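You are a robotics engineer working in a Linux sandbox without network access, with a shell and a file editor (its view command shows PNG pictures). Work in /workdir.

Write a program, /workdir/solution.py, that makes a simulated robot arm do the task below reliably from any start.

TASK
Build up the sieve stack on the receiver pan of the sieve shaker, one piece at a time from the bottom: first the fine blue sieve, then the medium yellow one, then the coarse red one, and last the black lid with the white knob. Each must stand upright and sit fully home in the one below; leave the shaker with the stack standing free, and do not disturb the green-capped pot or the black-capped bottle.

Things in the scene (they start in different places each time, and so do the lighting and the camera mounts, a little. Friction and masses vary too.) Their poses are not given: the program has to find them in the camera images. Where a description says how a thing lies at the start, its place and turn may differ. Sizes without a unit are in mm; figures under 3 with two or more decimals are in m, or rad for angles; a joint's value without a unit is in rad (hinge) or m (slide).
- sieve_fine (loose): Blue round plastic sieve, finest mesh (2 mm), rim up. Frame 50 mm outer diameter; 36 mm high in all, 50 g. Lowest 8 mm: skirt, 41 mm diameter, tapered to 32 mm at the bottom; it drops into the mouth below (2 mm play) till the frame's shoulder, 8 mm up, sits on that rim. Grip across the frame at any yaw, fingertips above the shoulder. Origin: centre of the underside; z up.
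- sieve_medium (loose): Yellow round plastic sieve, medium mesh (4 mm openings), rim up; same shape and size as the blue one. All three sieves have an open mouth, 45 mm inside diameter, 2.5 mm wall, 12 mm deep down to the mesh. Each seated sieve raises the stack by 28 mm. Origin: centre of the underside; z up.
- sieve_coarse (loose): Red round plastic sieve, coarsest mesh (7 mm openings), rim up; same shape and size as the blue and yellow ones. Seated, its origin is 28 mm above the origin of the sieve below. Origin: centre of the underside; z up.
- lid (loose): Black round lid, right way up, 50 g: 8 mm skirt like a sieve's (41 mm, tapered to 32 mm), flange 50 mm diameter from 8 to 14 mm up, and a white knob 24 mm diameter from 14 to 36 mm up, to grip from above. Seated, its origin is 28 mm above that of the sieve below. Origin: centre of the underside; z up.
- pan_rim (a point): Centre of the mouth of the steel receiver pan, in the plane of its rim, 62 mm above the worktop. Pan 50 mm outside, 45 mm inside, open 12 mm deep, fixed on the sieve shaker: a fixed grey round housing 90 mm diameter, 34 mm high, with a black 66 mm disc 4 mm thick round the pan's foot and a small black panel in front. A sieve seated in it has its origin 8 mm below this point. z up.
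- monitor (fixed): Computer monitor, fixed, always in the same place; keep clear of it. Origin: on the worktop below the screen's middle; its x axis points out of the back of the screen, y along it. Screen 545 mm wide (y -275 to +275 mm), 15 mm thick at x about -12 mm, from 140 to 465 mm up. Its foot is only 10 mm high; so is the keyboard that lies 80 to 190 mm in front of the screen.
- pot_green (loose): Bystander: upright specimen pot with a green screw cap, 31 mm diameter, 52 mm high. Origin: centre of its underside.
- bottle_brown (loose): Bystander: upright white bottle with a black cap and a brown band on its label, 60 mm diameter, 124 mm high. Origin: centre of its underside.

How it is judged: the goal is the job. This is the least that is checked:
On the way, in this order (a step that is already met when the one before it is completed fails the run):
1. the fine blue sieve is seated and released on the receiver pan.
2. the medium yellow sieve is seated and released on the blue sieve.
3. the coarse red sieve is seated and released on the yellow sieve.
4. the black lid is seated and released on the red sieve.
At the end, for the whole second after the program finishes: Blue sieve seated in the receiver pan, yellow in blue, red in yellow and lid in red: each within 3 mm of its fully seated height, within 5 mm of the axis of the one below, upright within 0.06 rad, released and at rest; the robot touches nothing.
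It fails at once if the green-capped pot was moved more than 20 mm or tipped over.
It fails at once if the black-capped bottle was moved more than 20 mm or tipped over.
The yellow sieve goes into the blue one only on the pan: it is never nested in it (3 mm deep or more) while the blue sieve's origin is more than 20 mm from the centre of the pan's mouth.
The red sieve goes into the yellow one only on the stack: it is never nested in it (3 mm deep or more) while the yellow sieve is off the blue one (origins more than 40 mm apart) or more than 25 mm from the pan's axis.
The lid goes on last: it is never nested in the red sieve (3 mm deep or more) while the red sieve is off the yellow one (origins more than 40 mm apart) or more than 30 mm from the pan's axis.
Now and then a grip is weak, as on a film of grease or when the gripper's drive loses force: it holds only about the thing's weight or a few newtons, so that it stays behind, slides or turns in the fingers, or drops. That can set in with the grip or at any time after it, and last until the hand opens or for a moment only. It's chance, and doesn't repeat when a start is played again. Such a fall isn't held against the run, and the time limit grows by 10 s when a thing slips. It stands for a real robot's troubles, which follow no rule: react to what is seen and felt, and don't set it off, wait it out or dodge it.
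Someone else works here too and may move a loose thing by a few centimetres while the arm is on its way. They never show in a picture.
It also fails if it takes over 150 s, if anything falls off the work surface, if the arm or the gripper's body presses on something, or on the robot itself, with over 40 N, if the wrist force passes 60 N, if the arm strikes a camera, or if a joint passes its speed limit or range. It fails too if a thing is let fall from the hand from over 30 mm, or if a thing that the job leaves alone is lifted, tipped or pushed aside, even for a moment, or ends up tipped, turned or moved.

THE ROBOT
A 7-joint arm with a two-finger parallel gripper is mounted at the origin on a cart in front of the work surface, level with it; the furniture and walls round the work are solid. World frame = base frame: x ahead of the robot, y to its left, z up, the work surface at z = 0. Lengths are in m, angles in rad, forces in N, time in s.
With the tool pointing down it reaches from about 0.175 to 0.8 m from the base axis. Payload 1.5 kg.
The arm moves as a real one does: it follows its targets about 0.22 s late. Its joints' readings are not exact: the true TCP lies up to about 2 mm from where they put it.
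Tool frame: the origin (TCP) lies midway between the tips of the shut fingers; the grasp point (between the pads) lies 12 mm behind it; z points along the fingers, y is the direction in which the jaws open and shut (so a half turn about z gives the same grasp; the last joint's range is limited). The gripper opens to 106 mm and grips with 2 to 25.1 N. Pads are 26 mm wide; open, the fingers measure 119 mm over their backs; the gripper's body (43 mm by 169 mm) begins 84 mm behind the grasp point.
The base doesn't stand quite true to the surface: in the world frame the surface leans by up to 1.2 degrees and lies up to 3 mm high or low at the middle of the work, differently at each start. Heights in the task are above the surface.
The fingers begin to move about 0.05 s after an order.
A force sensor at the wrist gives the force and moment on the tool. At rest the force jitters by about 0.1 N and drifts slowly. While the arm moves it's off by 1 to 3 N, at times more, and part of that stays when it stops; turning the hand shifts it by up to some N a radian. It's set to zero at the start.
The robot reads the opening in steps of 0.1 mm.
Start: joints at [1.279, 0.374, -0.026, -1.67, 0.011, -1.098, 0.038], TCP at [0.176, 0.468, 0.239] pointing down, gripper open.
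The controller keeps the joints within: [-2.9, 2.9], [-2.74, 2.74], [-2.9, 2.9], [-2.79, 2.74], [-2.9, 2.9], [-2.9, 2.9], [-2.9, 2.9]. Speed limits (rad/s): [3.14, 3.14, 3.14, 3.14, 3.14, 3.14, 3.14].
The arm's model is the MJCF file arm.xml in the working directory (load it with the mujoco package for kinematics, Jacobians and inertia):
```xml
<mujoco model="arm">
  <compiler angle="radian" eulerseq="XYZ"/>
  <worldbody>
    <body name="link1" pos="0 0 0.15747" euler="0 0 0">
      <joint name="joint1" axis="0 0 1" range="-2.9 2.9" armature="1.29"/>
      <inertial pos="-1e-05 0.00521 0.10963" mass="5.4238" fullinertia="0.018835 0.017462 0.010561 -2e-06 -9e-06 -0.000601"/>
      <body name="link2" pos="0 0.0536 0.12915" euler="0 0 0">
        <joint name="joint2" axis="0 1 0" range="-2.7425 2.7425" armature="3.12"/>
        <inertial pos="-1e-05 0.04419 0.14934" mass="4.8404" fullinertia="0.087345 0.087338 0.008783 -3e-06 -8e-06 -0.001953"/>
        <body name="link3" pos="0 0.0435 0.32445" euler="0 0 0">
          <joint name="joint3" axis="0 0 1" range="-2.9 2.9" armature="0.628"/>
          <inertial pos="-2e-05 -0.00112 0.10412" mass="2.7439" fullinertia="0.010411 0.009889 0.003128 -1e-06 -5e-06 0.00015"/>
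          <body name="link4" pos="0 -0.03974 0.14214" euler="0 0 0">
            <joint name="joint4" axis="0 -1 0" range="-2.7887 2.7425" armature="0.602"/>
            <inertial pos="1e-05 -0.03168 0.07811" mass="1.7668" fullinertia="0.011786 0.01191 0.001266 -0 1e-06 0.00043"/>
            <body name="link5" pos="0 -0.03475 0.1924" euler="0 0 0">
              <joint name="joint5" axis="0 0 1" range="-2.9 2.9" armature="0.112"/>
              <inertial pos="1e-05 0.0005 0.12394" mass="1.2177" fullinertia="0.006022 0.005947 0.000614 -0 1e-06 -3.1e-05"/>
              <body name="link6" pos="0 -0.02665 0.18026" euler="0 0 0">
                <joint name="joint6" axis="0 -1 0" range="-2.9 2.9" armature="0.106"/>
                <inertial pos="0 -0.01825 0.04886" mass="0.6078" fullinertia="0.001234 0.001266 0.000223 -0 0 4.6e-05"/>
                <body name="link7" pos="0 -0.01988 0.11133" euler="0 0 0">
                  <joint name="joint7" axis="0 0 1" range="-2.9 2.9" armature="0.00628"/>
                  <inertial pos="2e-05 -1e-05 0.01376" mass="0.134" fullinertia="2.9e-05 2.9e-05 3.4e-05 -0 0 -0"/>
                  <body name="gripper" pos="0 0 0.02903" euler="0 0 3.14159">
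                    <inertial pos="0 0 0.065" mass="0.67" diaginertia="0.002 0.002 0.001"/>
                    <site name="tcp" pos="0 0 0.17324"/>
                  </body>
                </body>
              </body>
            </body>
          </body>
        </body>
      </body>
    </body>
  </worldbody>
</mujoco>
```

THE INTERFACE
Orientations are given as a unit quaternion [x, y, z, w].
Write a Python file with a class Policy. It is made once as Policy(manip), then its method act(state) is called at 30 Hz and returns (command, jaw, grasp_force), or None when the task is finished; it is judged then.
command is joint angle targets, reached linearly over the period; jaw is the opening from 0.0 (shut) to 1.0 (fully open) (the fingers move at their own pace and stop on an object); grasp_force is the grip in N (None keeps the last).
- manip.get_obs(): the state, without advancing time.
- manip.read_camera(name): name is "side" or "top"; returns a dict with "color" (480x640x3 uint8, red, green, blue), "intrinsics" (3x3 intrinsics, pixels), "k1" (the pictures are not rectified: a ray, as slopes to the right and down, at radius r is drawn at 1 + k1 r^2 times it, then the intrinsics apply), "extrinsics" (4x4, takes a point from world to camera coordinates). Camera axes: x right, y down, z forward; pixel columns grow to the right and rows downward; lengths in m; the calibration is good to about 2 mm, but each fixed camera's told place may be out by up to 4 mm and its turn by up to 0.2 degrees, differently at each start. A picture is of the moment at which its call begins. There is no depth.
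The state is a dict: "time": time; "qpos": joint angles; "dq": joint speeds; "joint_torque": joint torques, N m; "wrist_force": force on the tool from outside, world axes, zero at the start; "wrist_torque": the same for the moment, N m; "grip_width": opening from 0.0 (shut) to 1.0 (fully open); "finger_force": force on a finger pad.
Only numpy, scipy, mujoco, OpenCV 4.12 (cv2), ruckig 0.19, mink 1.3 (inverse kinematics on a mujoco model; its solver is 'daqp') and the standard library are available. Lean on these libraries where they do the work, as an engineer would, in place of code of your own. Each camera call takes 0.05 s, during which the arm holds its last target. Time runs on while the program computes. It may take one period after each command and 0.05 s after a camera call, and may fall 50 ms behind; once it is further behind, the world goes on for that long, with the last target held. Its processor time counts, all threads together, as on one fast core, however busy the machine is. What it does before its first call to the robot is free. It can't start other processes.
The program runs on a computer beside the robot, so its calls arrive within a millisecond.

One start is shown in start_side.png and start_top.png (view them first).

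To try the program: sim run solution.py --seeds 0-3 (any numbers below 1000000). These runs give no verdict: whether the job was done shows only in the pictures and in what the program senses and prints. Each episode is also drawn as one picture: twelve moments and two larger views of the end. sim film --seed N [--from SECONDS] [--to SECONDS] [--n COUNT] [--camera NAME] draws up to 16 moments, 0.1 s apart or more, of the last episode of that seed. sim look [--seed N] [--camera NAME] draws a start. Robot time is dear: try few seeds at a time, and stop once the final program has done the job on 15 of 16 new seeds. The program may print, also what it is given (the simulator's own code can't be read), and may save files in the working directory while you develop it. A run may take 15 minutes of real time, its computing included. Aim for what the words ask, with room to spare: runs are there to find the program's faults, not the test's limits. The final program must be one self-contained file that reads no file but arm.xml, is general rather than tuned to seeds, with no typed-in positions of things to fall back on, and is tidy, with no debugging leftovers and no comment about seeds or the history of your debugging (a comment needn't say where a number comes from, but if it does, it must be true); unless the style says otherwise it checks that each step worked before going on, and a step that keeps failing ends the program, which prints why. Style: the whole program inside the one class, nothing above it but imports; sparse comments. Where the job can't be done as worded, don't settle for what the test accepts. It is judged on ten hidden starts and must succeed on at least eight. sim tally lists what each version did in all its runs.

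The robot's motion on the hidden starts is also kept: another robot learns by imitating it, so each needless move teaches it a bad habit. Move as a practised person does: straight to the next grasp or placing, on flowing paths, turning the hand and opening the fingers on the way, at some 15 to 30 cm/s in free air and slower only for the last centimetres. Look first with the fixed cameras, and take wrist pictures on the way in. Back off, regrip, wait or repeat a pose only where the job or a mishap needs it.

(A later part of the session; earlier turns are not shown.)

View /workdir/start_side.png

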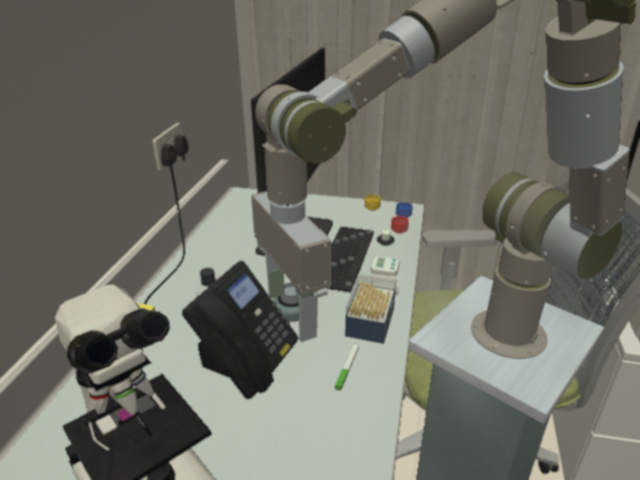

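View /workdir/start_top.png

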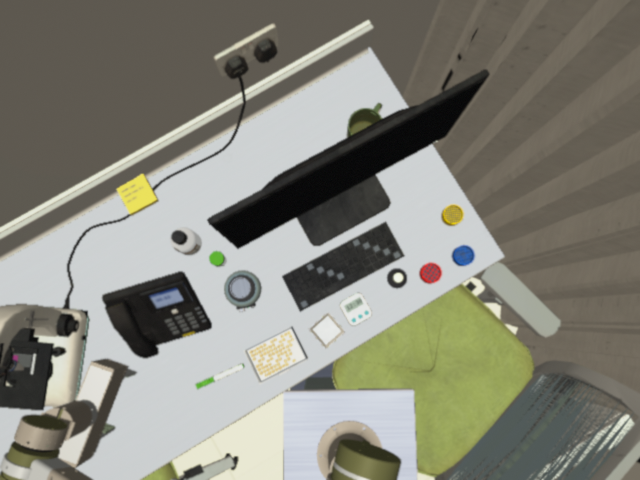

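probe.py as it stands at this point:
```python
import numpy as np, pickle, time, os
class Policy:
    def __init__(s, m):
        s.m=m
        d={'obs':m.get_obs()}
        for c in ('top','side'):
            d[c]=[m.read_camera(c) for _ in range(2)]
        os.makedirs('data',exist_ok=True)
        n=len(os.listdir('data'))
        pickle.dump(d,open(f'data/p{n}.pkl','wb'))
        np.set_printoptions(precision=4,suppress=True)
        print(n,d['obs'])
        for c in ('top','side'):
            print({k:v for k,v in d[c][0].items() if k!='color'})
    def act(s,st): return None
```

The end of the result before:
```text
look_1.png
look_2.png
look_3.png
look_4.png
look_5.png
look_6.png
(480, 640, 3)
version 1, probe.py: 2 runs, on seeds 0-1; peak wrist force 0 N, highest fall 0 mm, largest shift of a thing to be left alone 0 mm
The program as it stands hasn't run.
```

```bash
cd /workdir; mkdir -p looks; for s in $(seq 0 23); do for c in top side; do sim look --seed $s --camera $c >/tmp/o; f=$(awk '{print $2}' /tmp/o); cp $f looks/${c}_$s.png; done; done; cat /tmp/o
python -c "
import cv2,numpy as np
im=[cv2.imread(f'looks/top_{s}.png')[130:430,130:560] for s in range(16)]
cv2.imwrite('m.png',np.vstack([np.hstack(im[i*4:i*4+4]) for i in range(4)]))
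im=[cv2.resize(cv2.imread(f'looks/side_{s}.png')[160:360,170:460],None,fx=1.5,fy=1.5) for s in range(16)]
cv2.imwrite('m2.png',np.vstack([np.hstack(im[i*4:i*4+4]) for i in range(4)]))
"
```

View /workdir/m.png

View /workdir/m2.png

```text
picture: /workdir/pics/look_54.png
```

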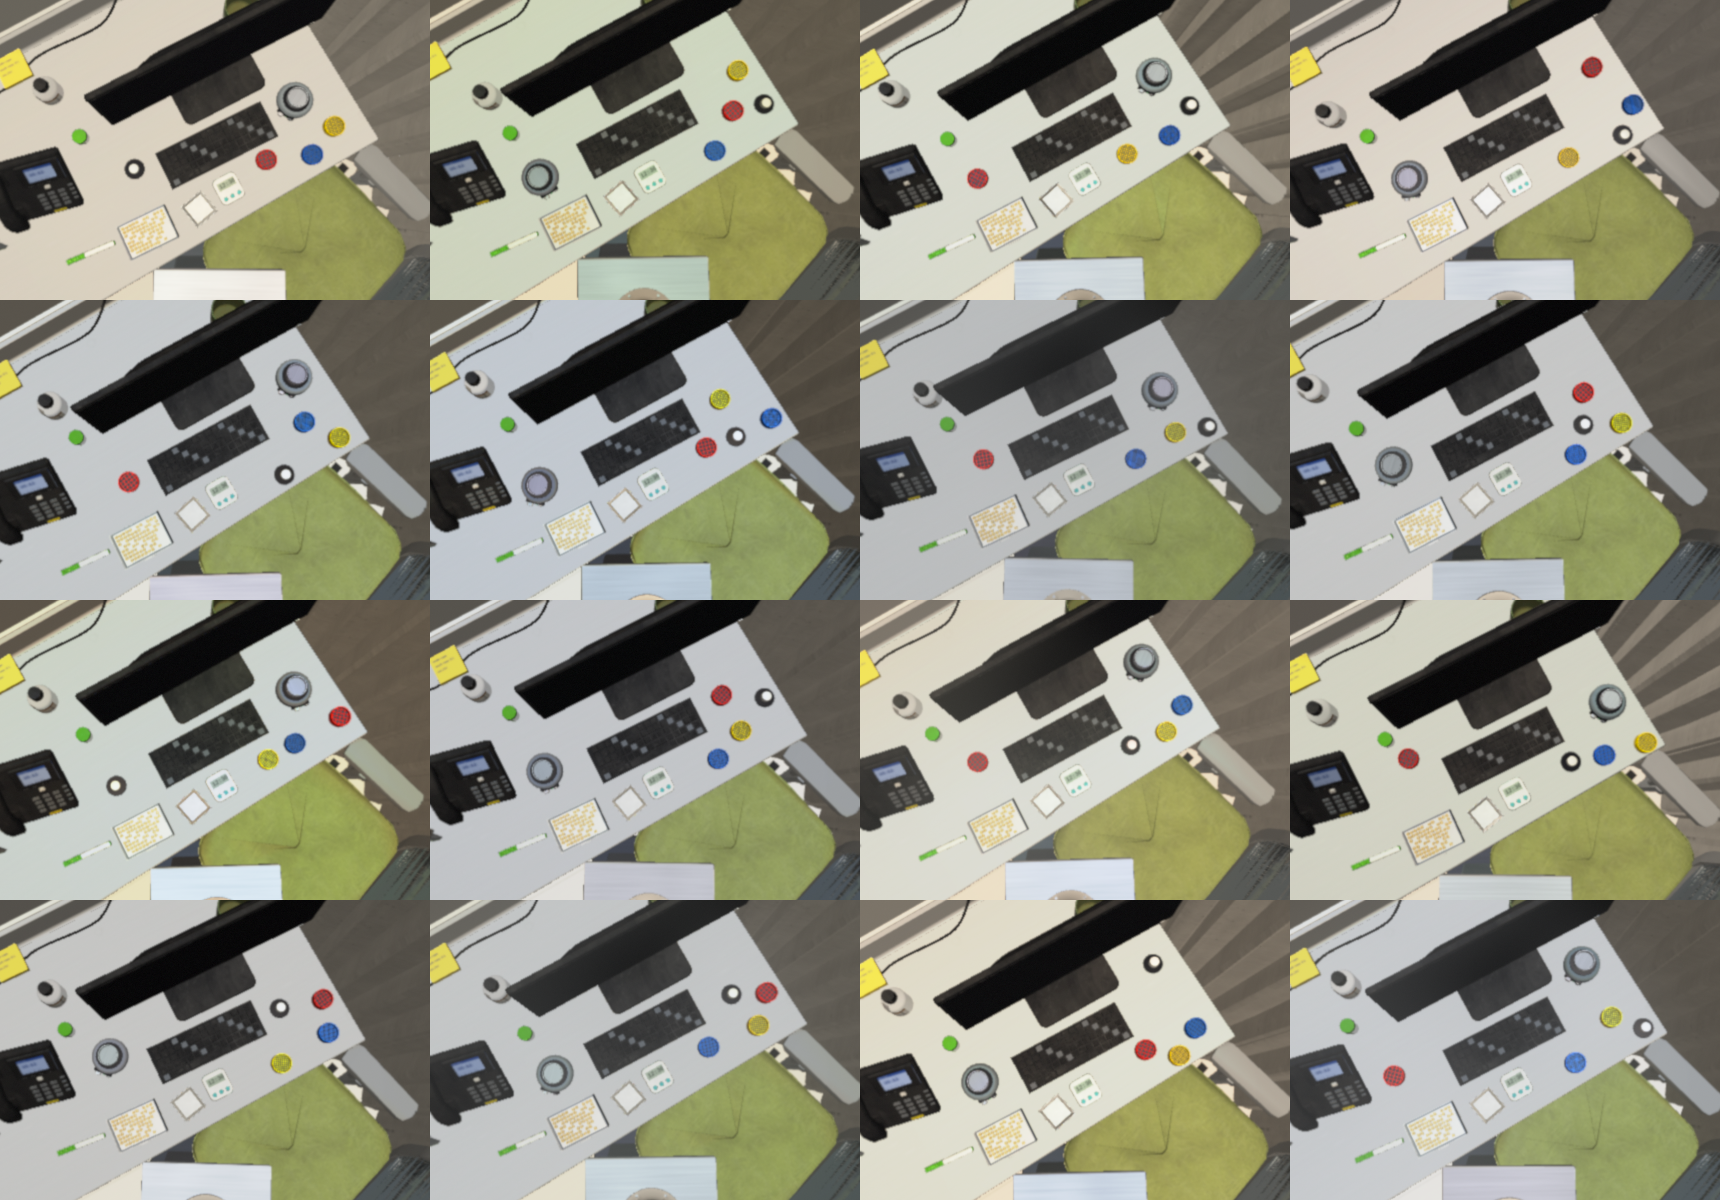

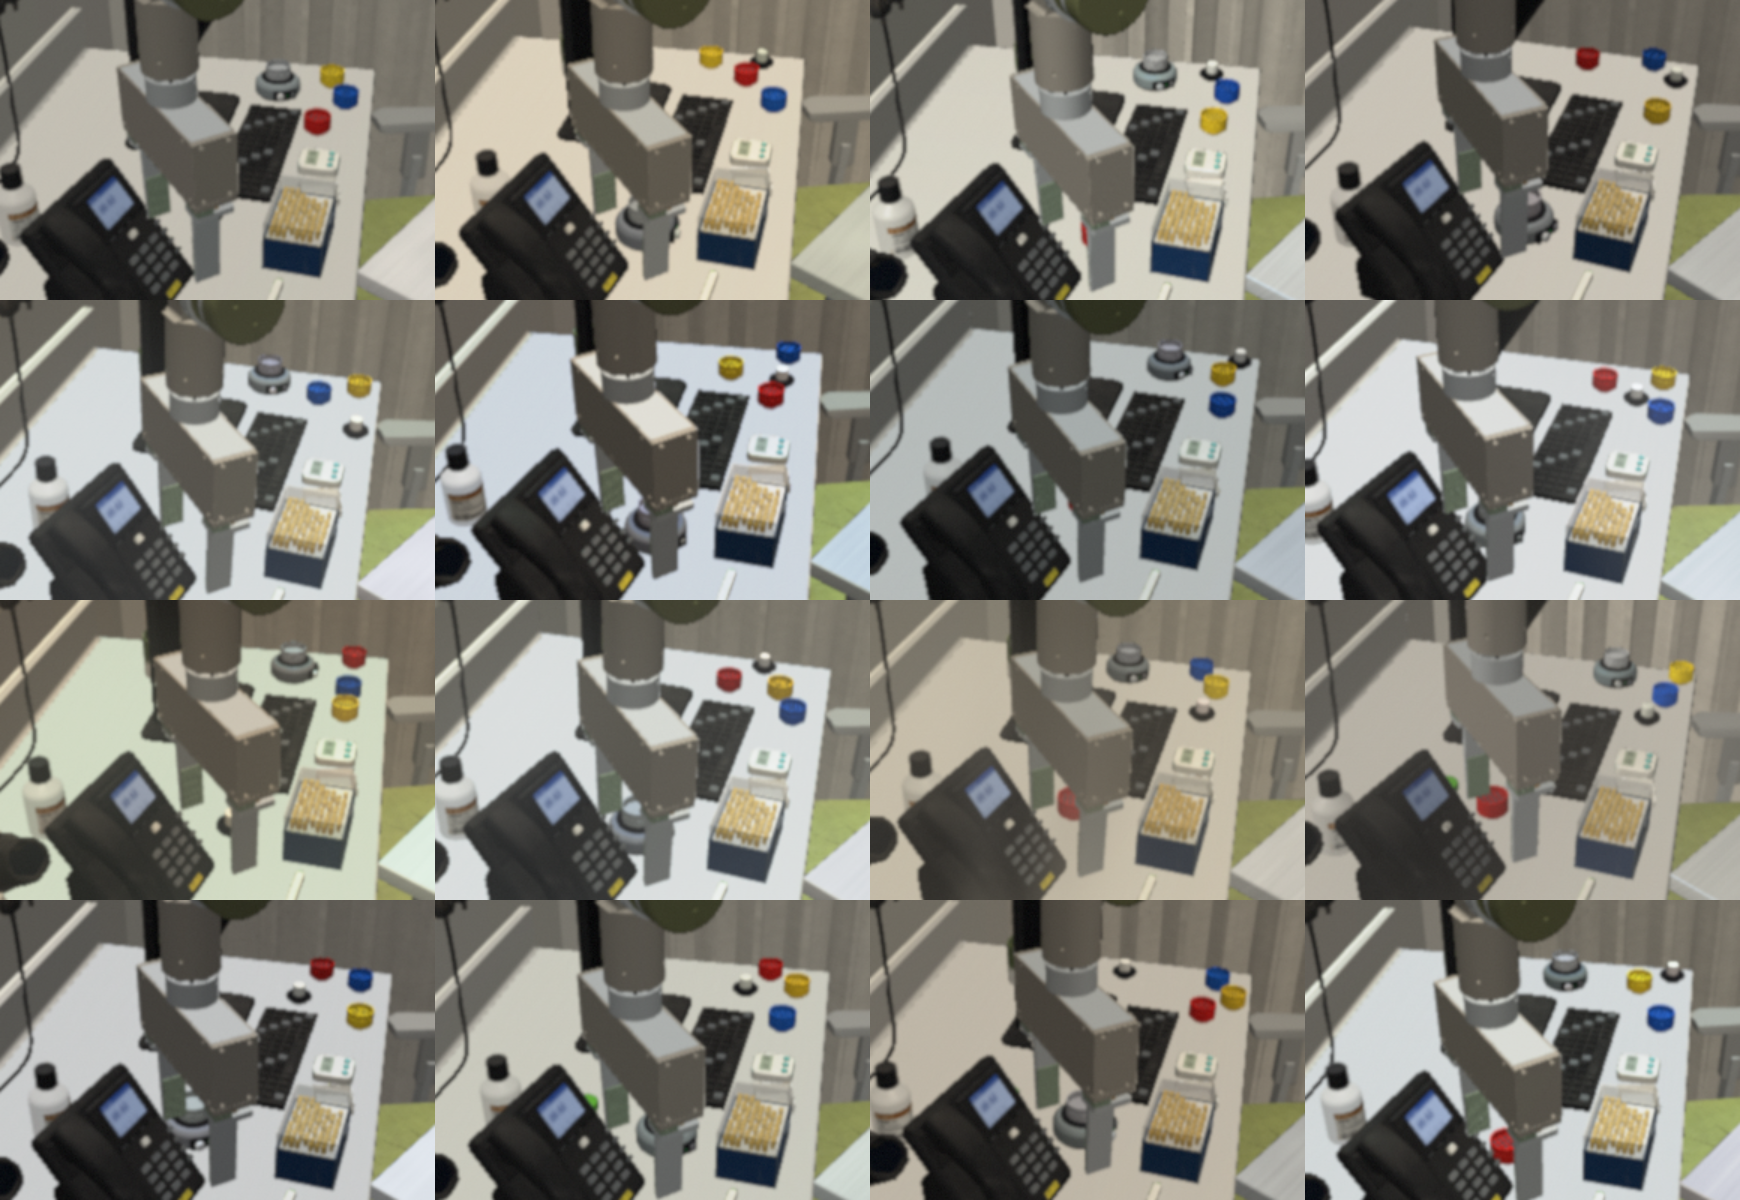

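```bash
cd /workdir; rm -r data; cat > probe.py <<'E'
import numpy as np, pickle, os
class Policy:
    def __init__(s, m):
        d={'obs':m.get_obs()}
        for c in ('top','side'):
            d[c]=m.read_camera(c)
        os.makedirs('data',exist_ok=True)
        n='%.5f'%abs(d['top']['extrinsics'][0,3])
        pickle.dump(d,open(f'data/p{n}.pkl','wb'))
        print(n)
    def act(s,st): return None
E
sim run probe.py --seeds 0-15 | grep -v peaks | grep -v printed | paste - - | tee /tmp/map
python - <<'E'
import re,os,pickle,cv2,numpy as np
for l in open('/tmp/map'):
    m=re.match(r'seed (\d+).*\s(0\.\d{5})',l)
    if m: os.rename(f'data/p{m[2]}.pkl',f'data/s{m[1]}.pkl')
d=pickle.load(open('data/s2.pkl','rb'));e=pickle.load(open('data/s1.pkl','rb'))
z=lambda im,x,y,w,h,f: cv2.resize(im[y:y+h,x:x+w,::-1],None,fx=f,fy=f,interpolation=cv2.INTER_CUBIC)
a=np.hstack([z(d['top']['color'],380,170,130,130,6),z(d['side']['color'],310,170,130,130,6)])
b=np.hstack([z(e['top']['color'],0,324,156,156,5),z(e['side']['color'],220,195,156,156,5)])
cv2.imwrite('m.png',np.vstack([a,b]))
for s in range(16):
    d=pickle.load(open(f'data/s{s}.pkl','rb'))
    print([ (np.round(-d[c]['extrinsics'][:3,:3].T@d[c]['extrinsics'][:3,3],3), round(d[c]['intrinsics'][0,0],1), round(d[c]['k1'],3)) for c in('top','side')])
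E
```

View /workdir/m.png

```text
seed 0: ran (1.4 s)	    0.07655
seed 1: ran (1.4 s)	    0.06791
seed 2: ran (1.4 s)	    0.08063
seed 3: ran (1.4 s)	    0.07372
seed 4: ran (1.4 s)	    0.07428
seed 5: ran (1.4 s)	    0.07290
seed 6: ran (1.4 s)	    0.04658
seed 7: ran (1.4 s)	    0.04854
seed 8: ran (1.4 s)	    0.06810
seed 9: ran (1.4 s)	    0.07552
seed 10: ran (1.4 s)	    0.05863
seed 11: ran (1.4 s)	    0.06341
seed 12: ran (1.4 s)	    0.04597
seed 13: ran (1.4 s)	    0.08286
seed 14: ran (1.4 s)	    0.08184
seed 15: ran (1.4 s)	    0.07580
16 run	
[(array([0.332, 0.066, 1.372]), np.float64(549.4), 0.025), (array([-0.277,  0.897,  0.752]), np.float64(517.7), -0.045)]
[(array([0.356, 0.071, 1.369]), np.float64(549.4), 0.025), (array([-0.247,  0.911,  0.774]), np.float64(517.7), -0.045)]
[(array([0.313, 0.044, 1.392]), np.float64(549.4), 0.025), (array([-0.258,  0.893,  0.766]), np.float64(517.7), -0.045)]
[(array([0.306, 0.054, 1.382]), np.float64(549.4), 0.025), (array([-0.292,  0.896,  0.741]), np.float64(517.7), -0.045)]
[(array([0.351, 0.074, 1.368]), np.float64(549.4), 0.025), (array([-0.26 ,  0.915,  0.773]), np.float64(517.7), -0.045)]
[(array([0.308, 0.045, 1.394]), np.float64(549.4), 0.025), (array([-0.246,  0.888,  0.76 ]), np.float64(517.7), -0.045)]
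[(array([0.337, 0.046, 1.395]), np.float64(549.4), 0.025), (array([-0.262,  0.894,  0.78 ]), np.float64(517.7), -0.045)]
[(array([0.322, 0.059, 1.361]), np.float64(549.4), 0.025), (array([-0.282,  0.873,  0.739]), np.float64(517.7), -0.045)]
[(array([0.318, 0.079, 1.385]), np.float64(549.4), 0.025), (array([-0.243,  0.916,  0.758]), np.float64(517.7), -0.045)]
[(array([0.322, 0.073, 1.393]), np.float64(549.4), 0.025), (array([-0.249,  0.89 ,  0.752]), np.float64(517.7), -0.045)]
[(array([0.341, 0.055, 1.4  ]), np.float64(549.4), 0.025), (array([-0.252,  0.918,  0.757]), np.float64(517.7), -0.045)]
[(array([0.301, 0.076, 1.359]), np.float64(549.4), 0.025), (array([-0.278,  0.907,  0.728]), np.float64(517.7), -0.045)]
[(array([0.297, 0.073, 1.394]), np.float64(549.4), 0.025), (array([-0.263,  0.898,  0.742]), np.float64(517.7), -0.045)]
[(array([0.35 , 0.046, 1.373]), np.float64(549.4), 0.025), (array([-0.241,  0.882,  0.756]), np.float64(517.7), -0.045)]
[(array([0.297, 0.073, 1.361]), np.float64(549.4), 0.025), (array([-0.251,  0.924,  0.73 ]), np.float64(517.7), -0.045)]
[(array([0.307, 0.031, 1.358]), np.float64(549.4), 0.025), (array([-0.245,  0.875,  0.763]), np.float64(517.7), -0.045)]
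```

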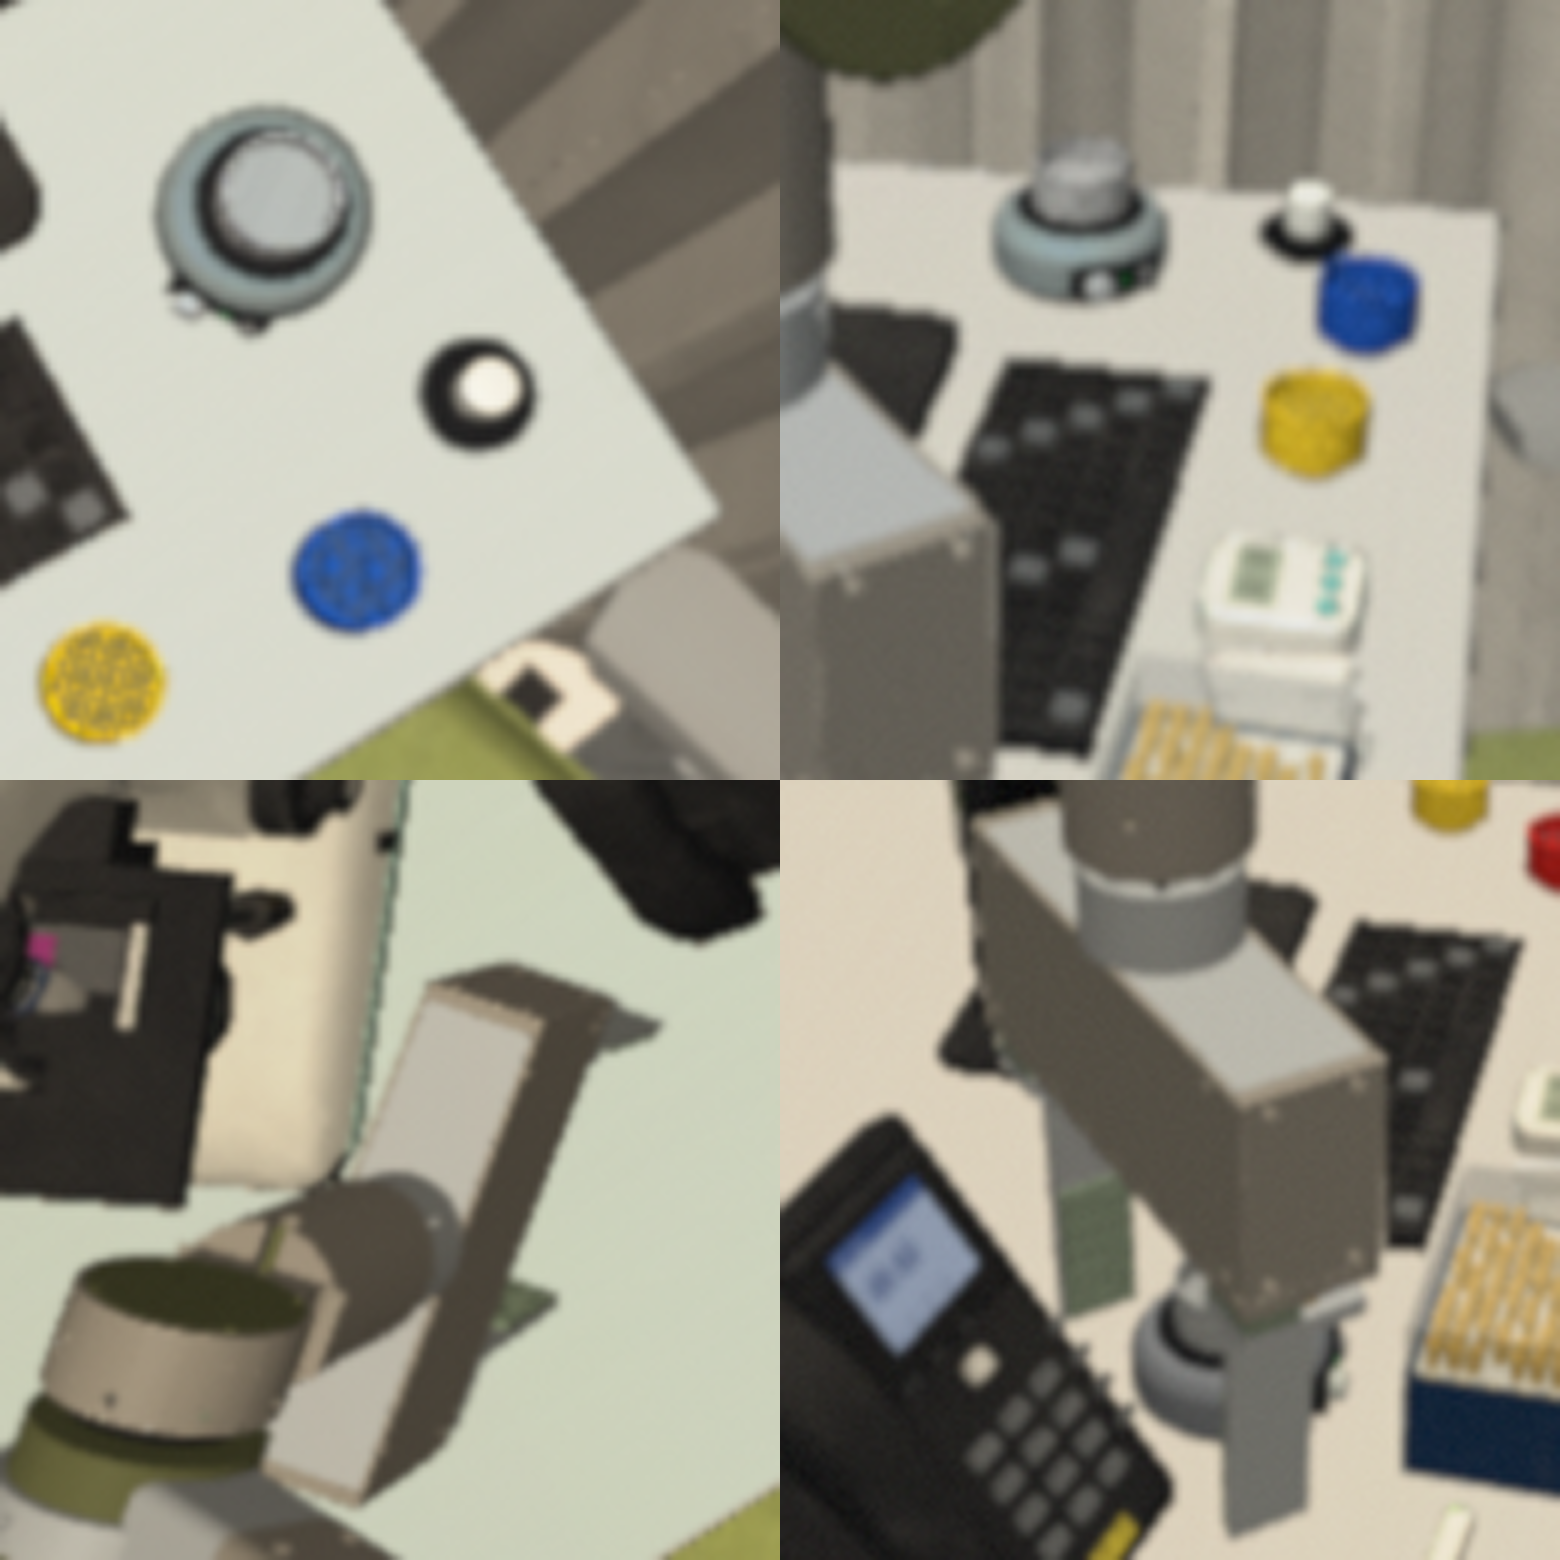

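```bash
cd /workdir; cat > util.py <<'E'
import numpy as np,cv2,pickle,mujoco
np.set_printoptions(precision=4,suppress=True,linewidth=160)
M=mujoco.MjModel.from_xml_path('arm.xml');D=mujoco.MjData(M)
def fk(q):
    D.qpos[:]=q;mujoco.mj_kinematics(M,D);return D.site_xpos[0].copy(),D.site_xmat[0].reshape(3,3).copy()
def proj(c,P):
    E=c['extrinsics'];K=c['intrinsics'];p=np.asarray(P)@E[:3,:3].T+E[:3,3];s=p[...,:2]/p[...,2:]
    s=s*(1+c['k1']*(s**2).sum(-1,keepdims=True));return s*K[0,0]+K[:2,2]
def ray(c,uv):
    E=c['extrinsics'];K=c['intrinsics'];d=(np.asarray(uv,float)-K[:2,2])/K[0,0];s=d.copy()
    for _ in range(5): s=d/(1+c['k1']*(s**2).sum())
    return -E[:3,:3].T@E[:3,3],E[:3,:3].T@np.r_[s,1]
def back(c,uv,z):
    o,d=ray(c,uv);return o+d*(z-o[2])/d[2]
def load(s): return pickle.load(open(f'data/s{s}.pkl','rb'))
def ortho(c,z=0,res=.001):
    X,Y=np.meshgrid(np.arange(.85,-.05,-res),np.arange(.7,-.6,-res),indexing='ij')
    uv=proj(c,np.stack([X,Y,0*X+z],-1)).astype('f4');return cv2.remap(c['color'],uv[...,0],uv[...,1],cv2.INTER_LINEAR)
def box(lo,hi):
    c=np.array([[x,y,z] for x in(lo[0],hi[0]) for y in(lo[1],hi[1]) for z in(lo[2],hi[2])])
    return [(c[i],c[j]) for i in range(8) for j in range(i) if bin(i^j).count('1')==1]
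E
python - <<'E'
from util import *
o=np.array([ortho(load(s)['top'],0.02) for s in range(16)]).astype(float)
med=np.median(o,0); dev=np.abs(o/o.mean((1,2),keepdims=True)-(med/med.mean((0,1)))).sum(-1)
im=(o.mean(0)*.5+o.min(0)*.5).astype('u1')[...,::-1].copy()
for x in np.arange(0,.9,.1): r=int((.85-x)*1000);cv2.line(im,(0,r),(1300,r),(0,0,255));cv2.putText(im,'%.1f'%x,(0,r),0,.5,(0,0,255))
for y in np.arange(-.5,.7,.1): r=int((.7-y)*1000);cv2.line(im,(r,0),(r,900),(0,0,255));cv2.putText(im,'%.1f'%y,(r,15),0,.5,(0,0,255))
cv2.imwrite('m.png',im)
rows=[]
for s in (1,2):
  d=load(s);p,R=fk(d['obs']['qpos']);print(p,R);row=[]
  for n in('top','side'):
    c=d[n];u=proj(c,p+R@[0,0,-.08]);x,y=int(u[0]-75),min(int(u[1]-75),330);f=5
    im=cv2.resize(c['color'][y:y+150,x:x+150,::-1],None,fx=f,fy=f,interpolation=cv2.INTER_CUBIC)
    for a,b in box([-.0215,-.0845,-.173],[.0215,.0845,-.096])+box([-.013,.053,-.096],[.013,.0595,0])+box([-.013,-.0595,-.096],[.013,-.053,0]):
        A=(proj(c,[p+R@a,p+R@b])-[x,y]+.5)*f-.5;cv2.line(im,tuple(A[0].round().astype(int)),tuple(A[1].round().astype(int)),(0,0,255))
    row.append(im)
  rows.append(np.hstack(row))
cv2.imwrite('m2.png',np.vstack(rows))
for i in range(1,9): print(D.xpos[i])
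E
```

View /workdir/m.png

View /workdir/m2.png

```text
[0.1733 0.4653 0.236 ] [[ 0.3506  0.9365 -0.0044]
 [ 0.9365 -0.3506 -0.0063]
 [-0.0074 -0.002  -1.    ]]
[0.1735 0.4654 0.236 ] [[ 0.3509  0.9364 -0.0042]
 [ 0.9364 -0.3509 -0.006 ]
 [-0.0071 -0.0018 -1.    ]]
[0.     0.     0.1575]
[-0.0513  0.0154  0.2866]
[-0.059   0.1414  0.5887]
[-0.0063  0.1788  0.7214]
[0.0804 0.3301 0.6329]
[0.156  0.4735 0.5497]
[0.1744 0.4666 0.4383]
[0.1742 0.4664 0.4093]
```

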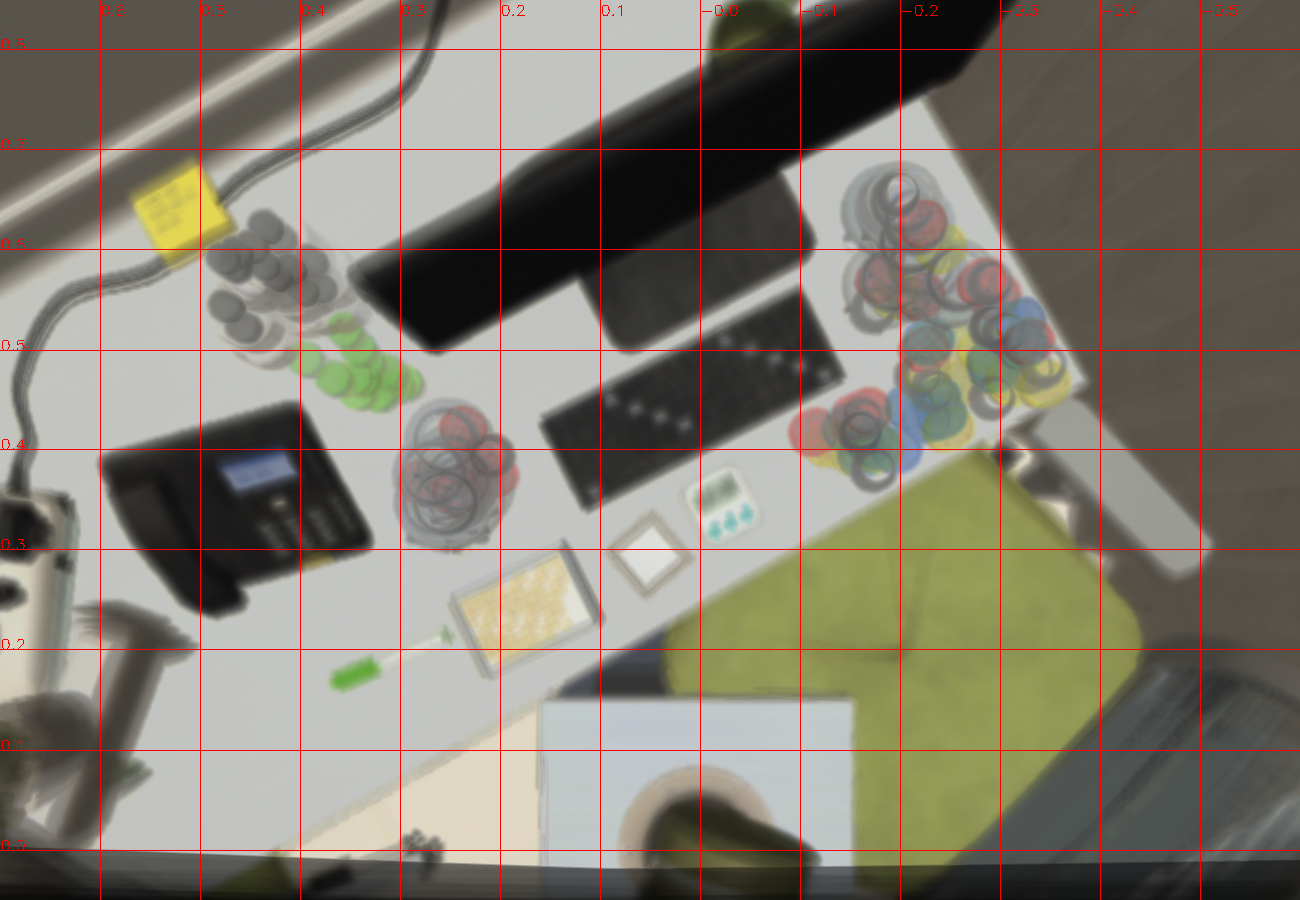

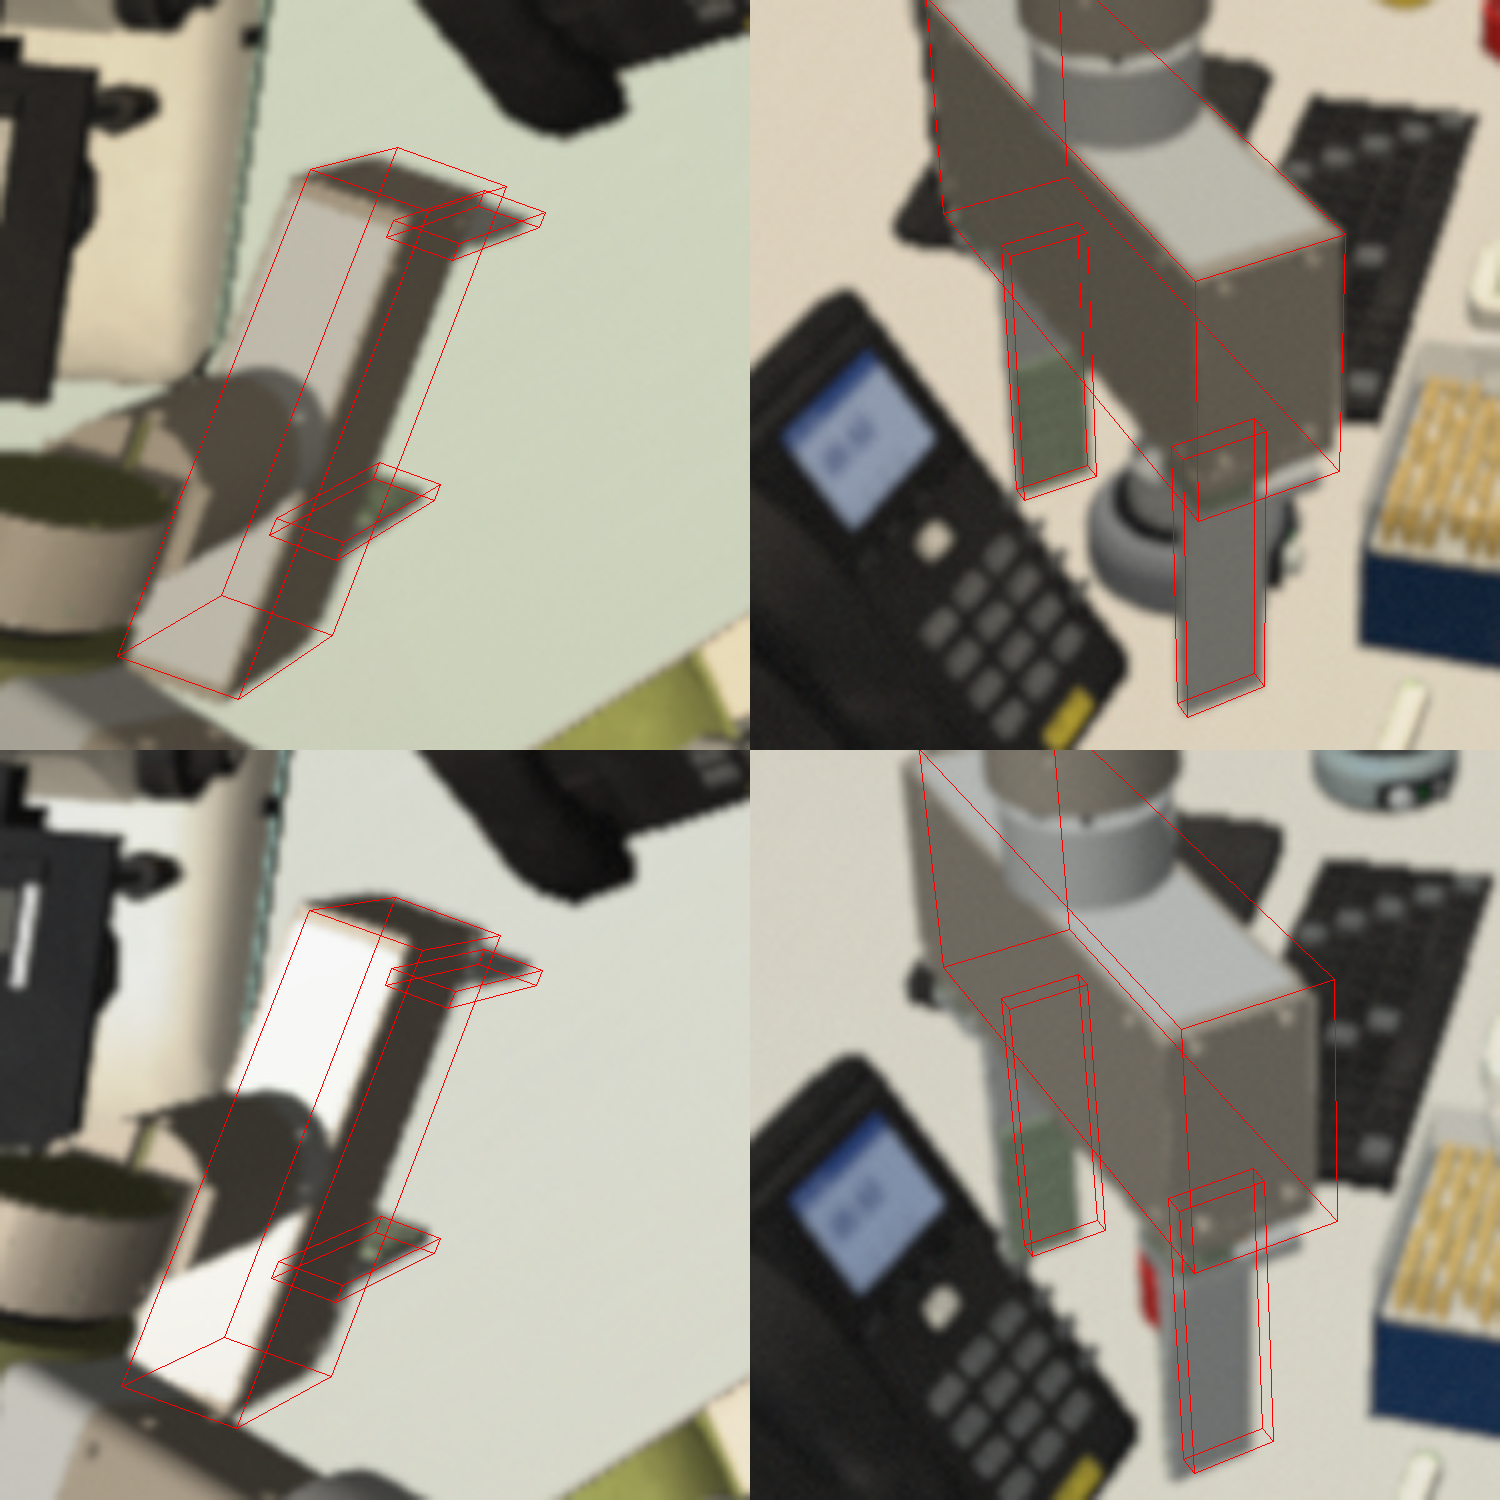

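```bash
cd /workdir; python - <<'E'
from util import *
def cyl(a,b,r):
    a,b=np.array(a,float),np.array(b,float);d=(b-a)/np.linalg.norm(b-a);u=np.cross(d,[1,0.01,0.02]);u/=np.linalg.norm(u);v=np.cross(d,u)
    t=np.linspace(0,2*np.pi,40)[:,None];return [e+r*(np.cos(t)*u+np.sin(t)*v) for e in(a,b)]
parts=[(6,(0,-.055,0),(0,.01,0),.043),(6,(0,.01,0),(0,.058,0),.043),(6,(0,-.02,.04),(0,-.02,.11),.034),(5,(0,0,.03),(0,0,.13),.033),(4,(0,-.035,.05),(0,-.035,.19),.045)]
d=load(1);fk(d['obs']['qpos']);row=[]
for n,(x,y,w,h,f) in(('top',(0,360,150,120,5)),('side',(230,0,300,240,2.5))):
    c=d[n]
    im=cv2.resize(c['color'][y:y+h,x:x+w,::-1],None,fx=f,fy=f,interpolation=cv2.INTER_CUBIC)
    raw=im.copy()
    for b,a,e,r in parts:
        for P in cyl(a,e,r):
            A=(proj(c,P@D.xmat[b].reshape(3,3).T+D.xpos[b])-[x,y]+.5)*f-.5;cv2.polylines(im,[A.round().astype('i4')],True,(0,0,255))
    row.append(np.vstack([raw,im]))
cv2.imwrite('m.png',np.hstack(row))
for s in range(8):
    c=load(s)['top'];g=c['color'].max(2);m=(g<60).astype('u1');m=cv2.morphologyEx(m,cv2.MORPH_OPEN,np.ones((5,5)))
    n,l,st,_=cv2.connectedComponentsWithStats(m);print(s,[(tuple(a)) for a in st[1:].tolist() if a[4]>1500])
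c=load(1)['top']
cv2.imwrite('m2.png',cv2.resize(c['color'][40:300,180:520,::-1],None,fx=4,fy=4))
E
```

View /workdir/m.png

View /workdir/m2.png

```text
0 [(218, 84, 278, 169, 13690), (289, 253, 108, 58, 2865), (108, 279, 104, 82, 4147), (0, 331, 64, 81, 2854)]
1 [(203, 70, 278, 175, 14452), (279, 241, 108, 60, 3002), (97, 272, 107, 83, 4227), (0, 328, 56, 80, 2567)]
2 [(211, 74, 267, 175, 13150), (285, 247, 88, 57, 2542), (108, 276, 104, 82, 4047), (0, 332, 68, 77, 2868)]
3 [(212, 77, 273, 171, 13596), (287, 248, 86, 56, 2443), (109, 275, 104, 81, 3998), (0, 329, 68, 89, 3157)]
4 [(203, 86, 276, 176, 14879), (280, 256, 108, 62, 3093), (98, 290, 96, 84, 4119), (0, 347, 56, 82, 2667)]
5 [(211, 82, 268, 170, 14589), (284, 249, 105, 60, 2927), (107, 279, 93, 82, 3855), (0, 333, 66, 90, 3187)]
6 [(209, 80, 273, 163, 12652), (102, 268, 93, 81, 3916), (0, 316, 60, 80, 2719)]
7 [(199, 72, 281, 175, 14627), (274, 242, 108, 62, 3100), (90, 274, 98, 84, 4150), (0, 330, 49, 82, 2189)]
```

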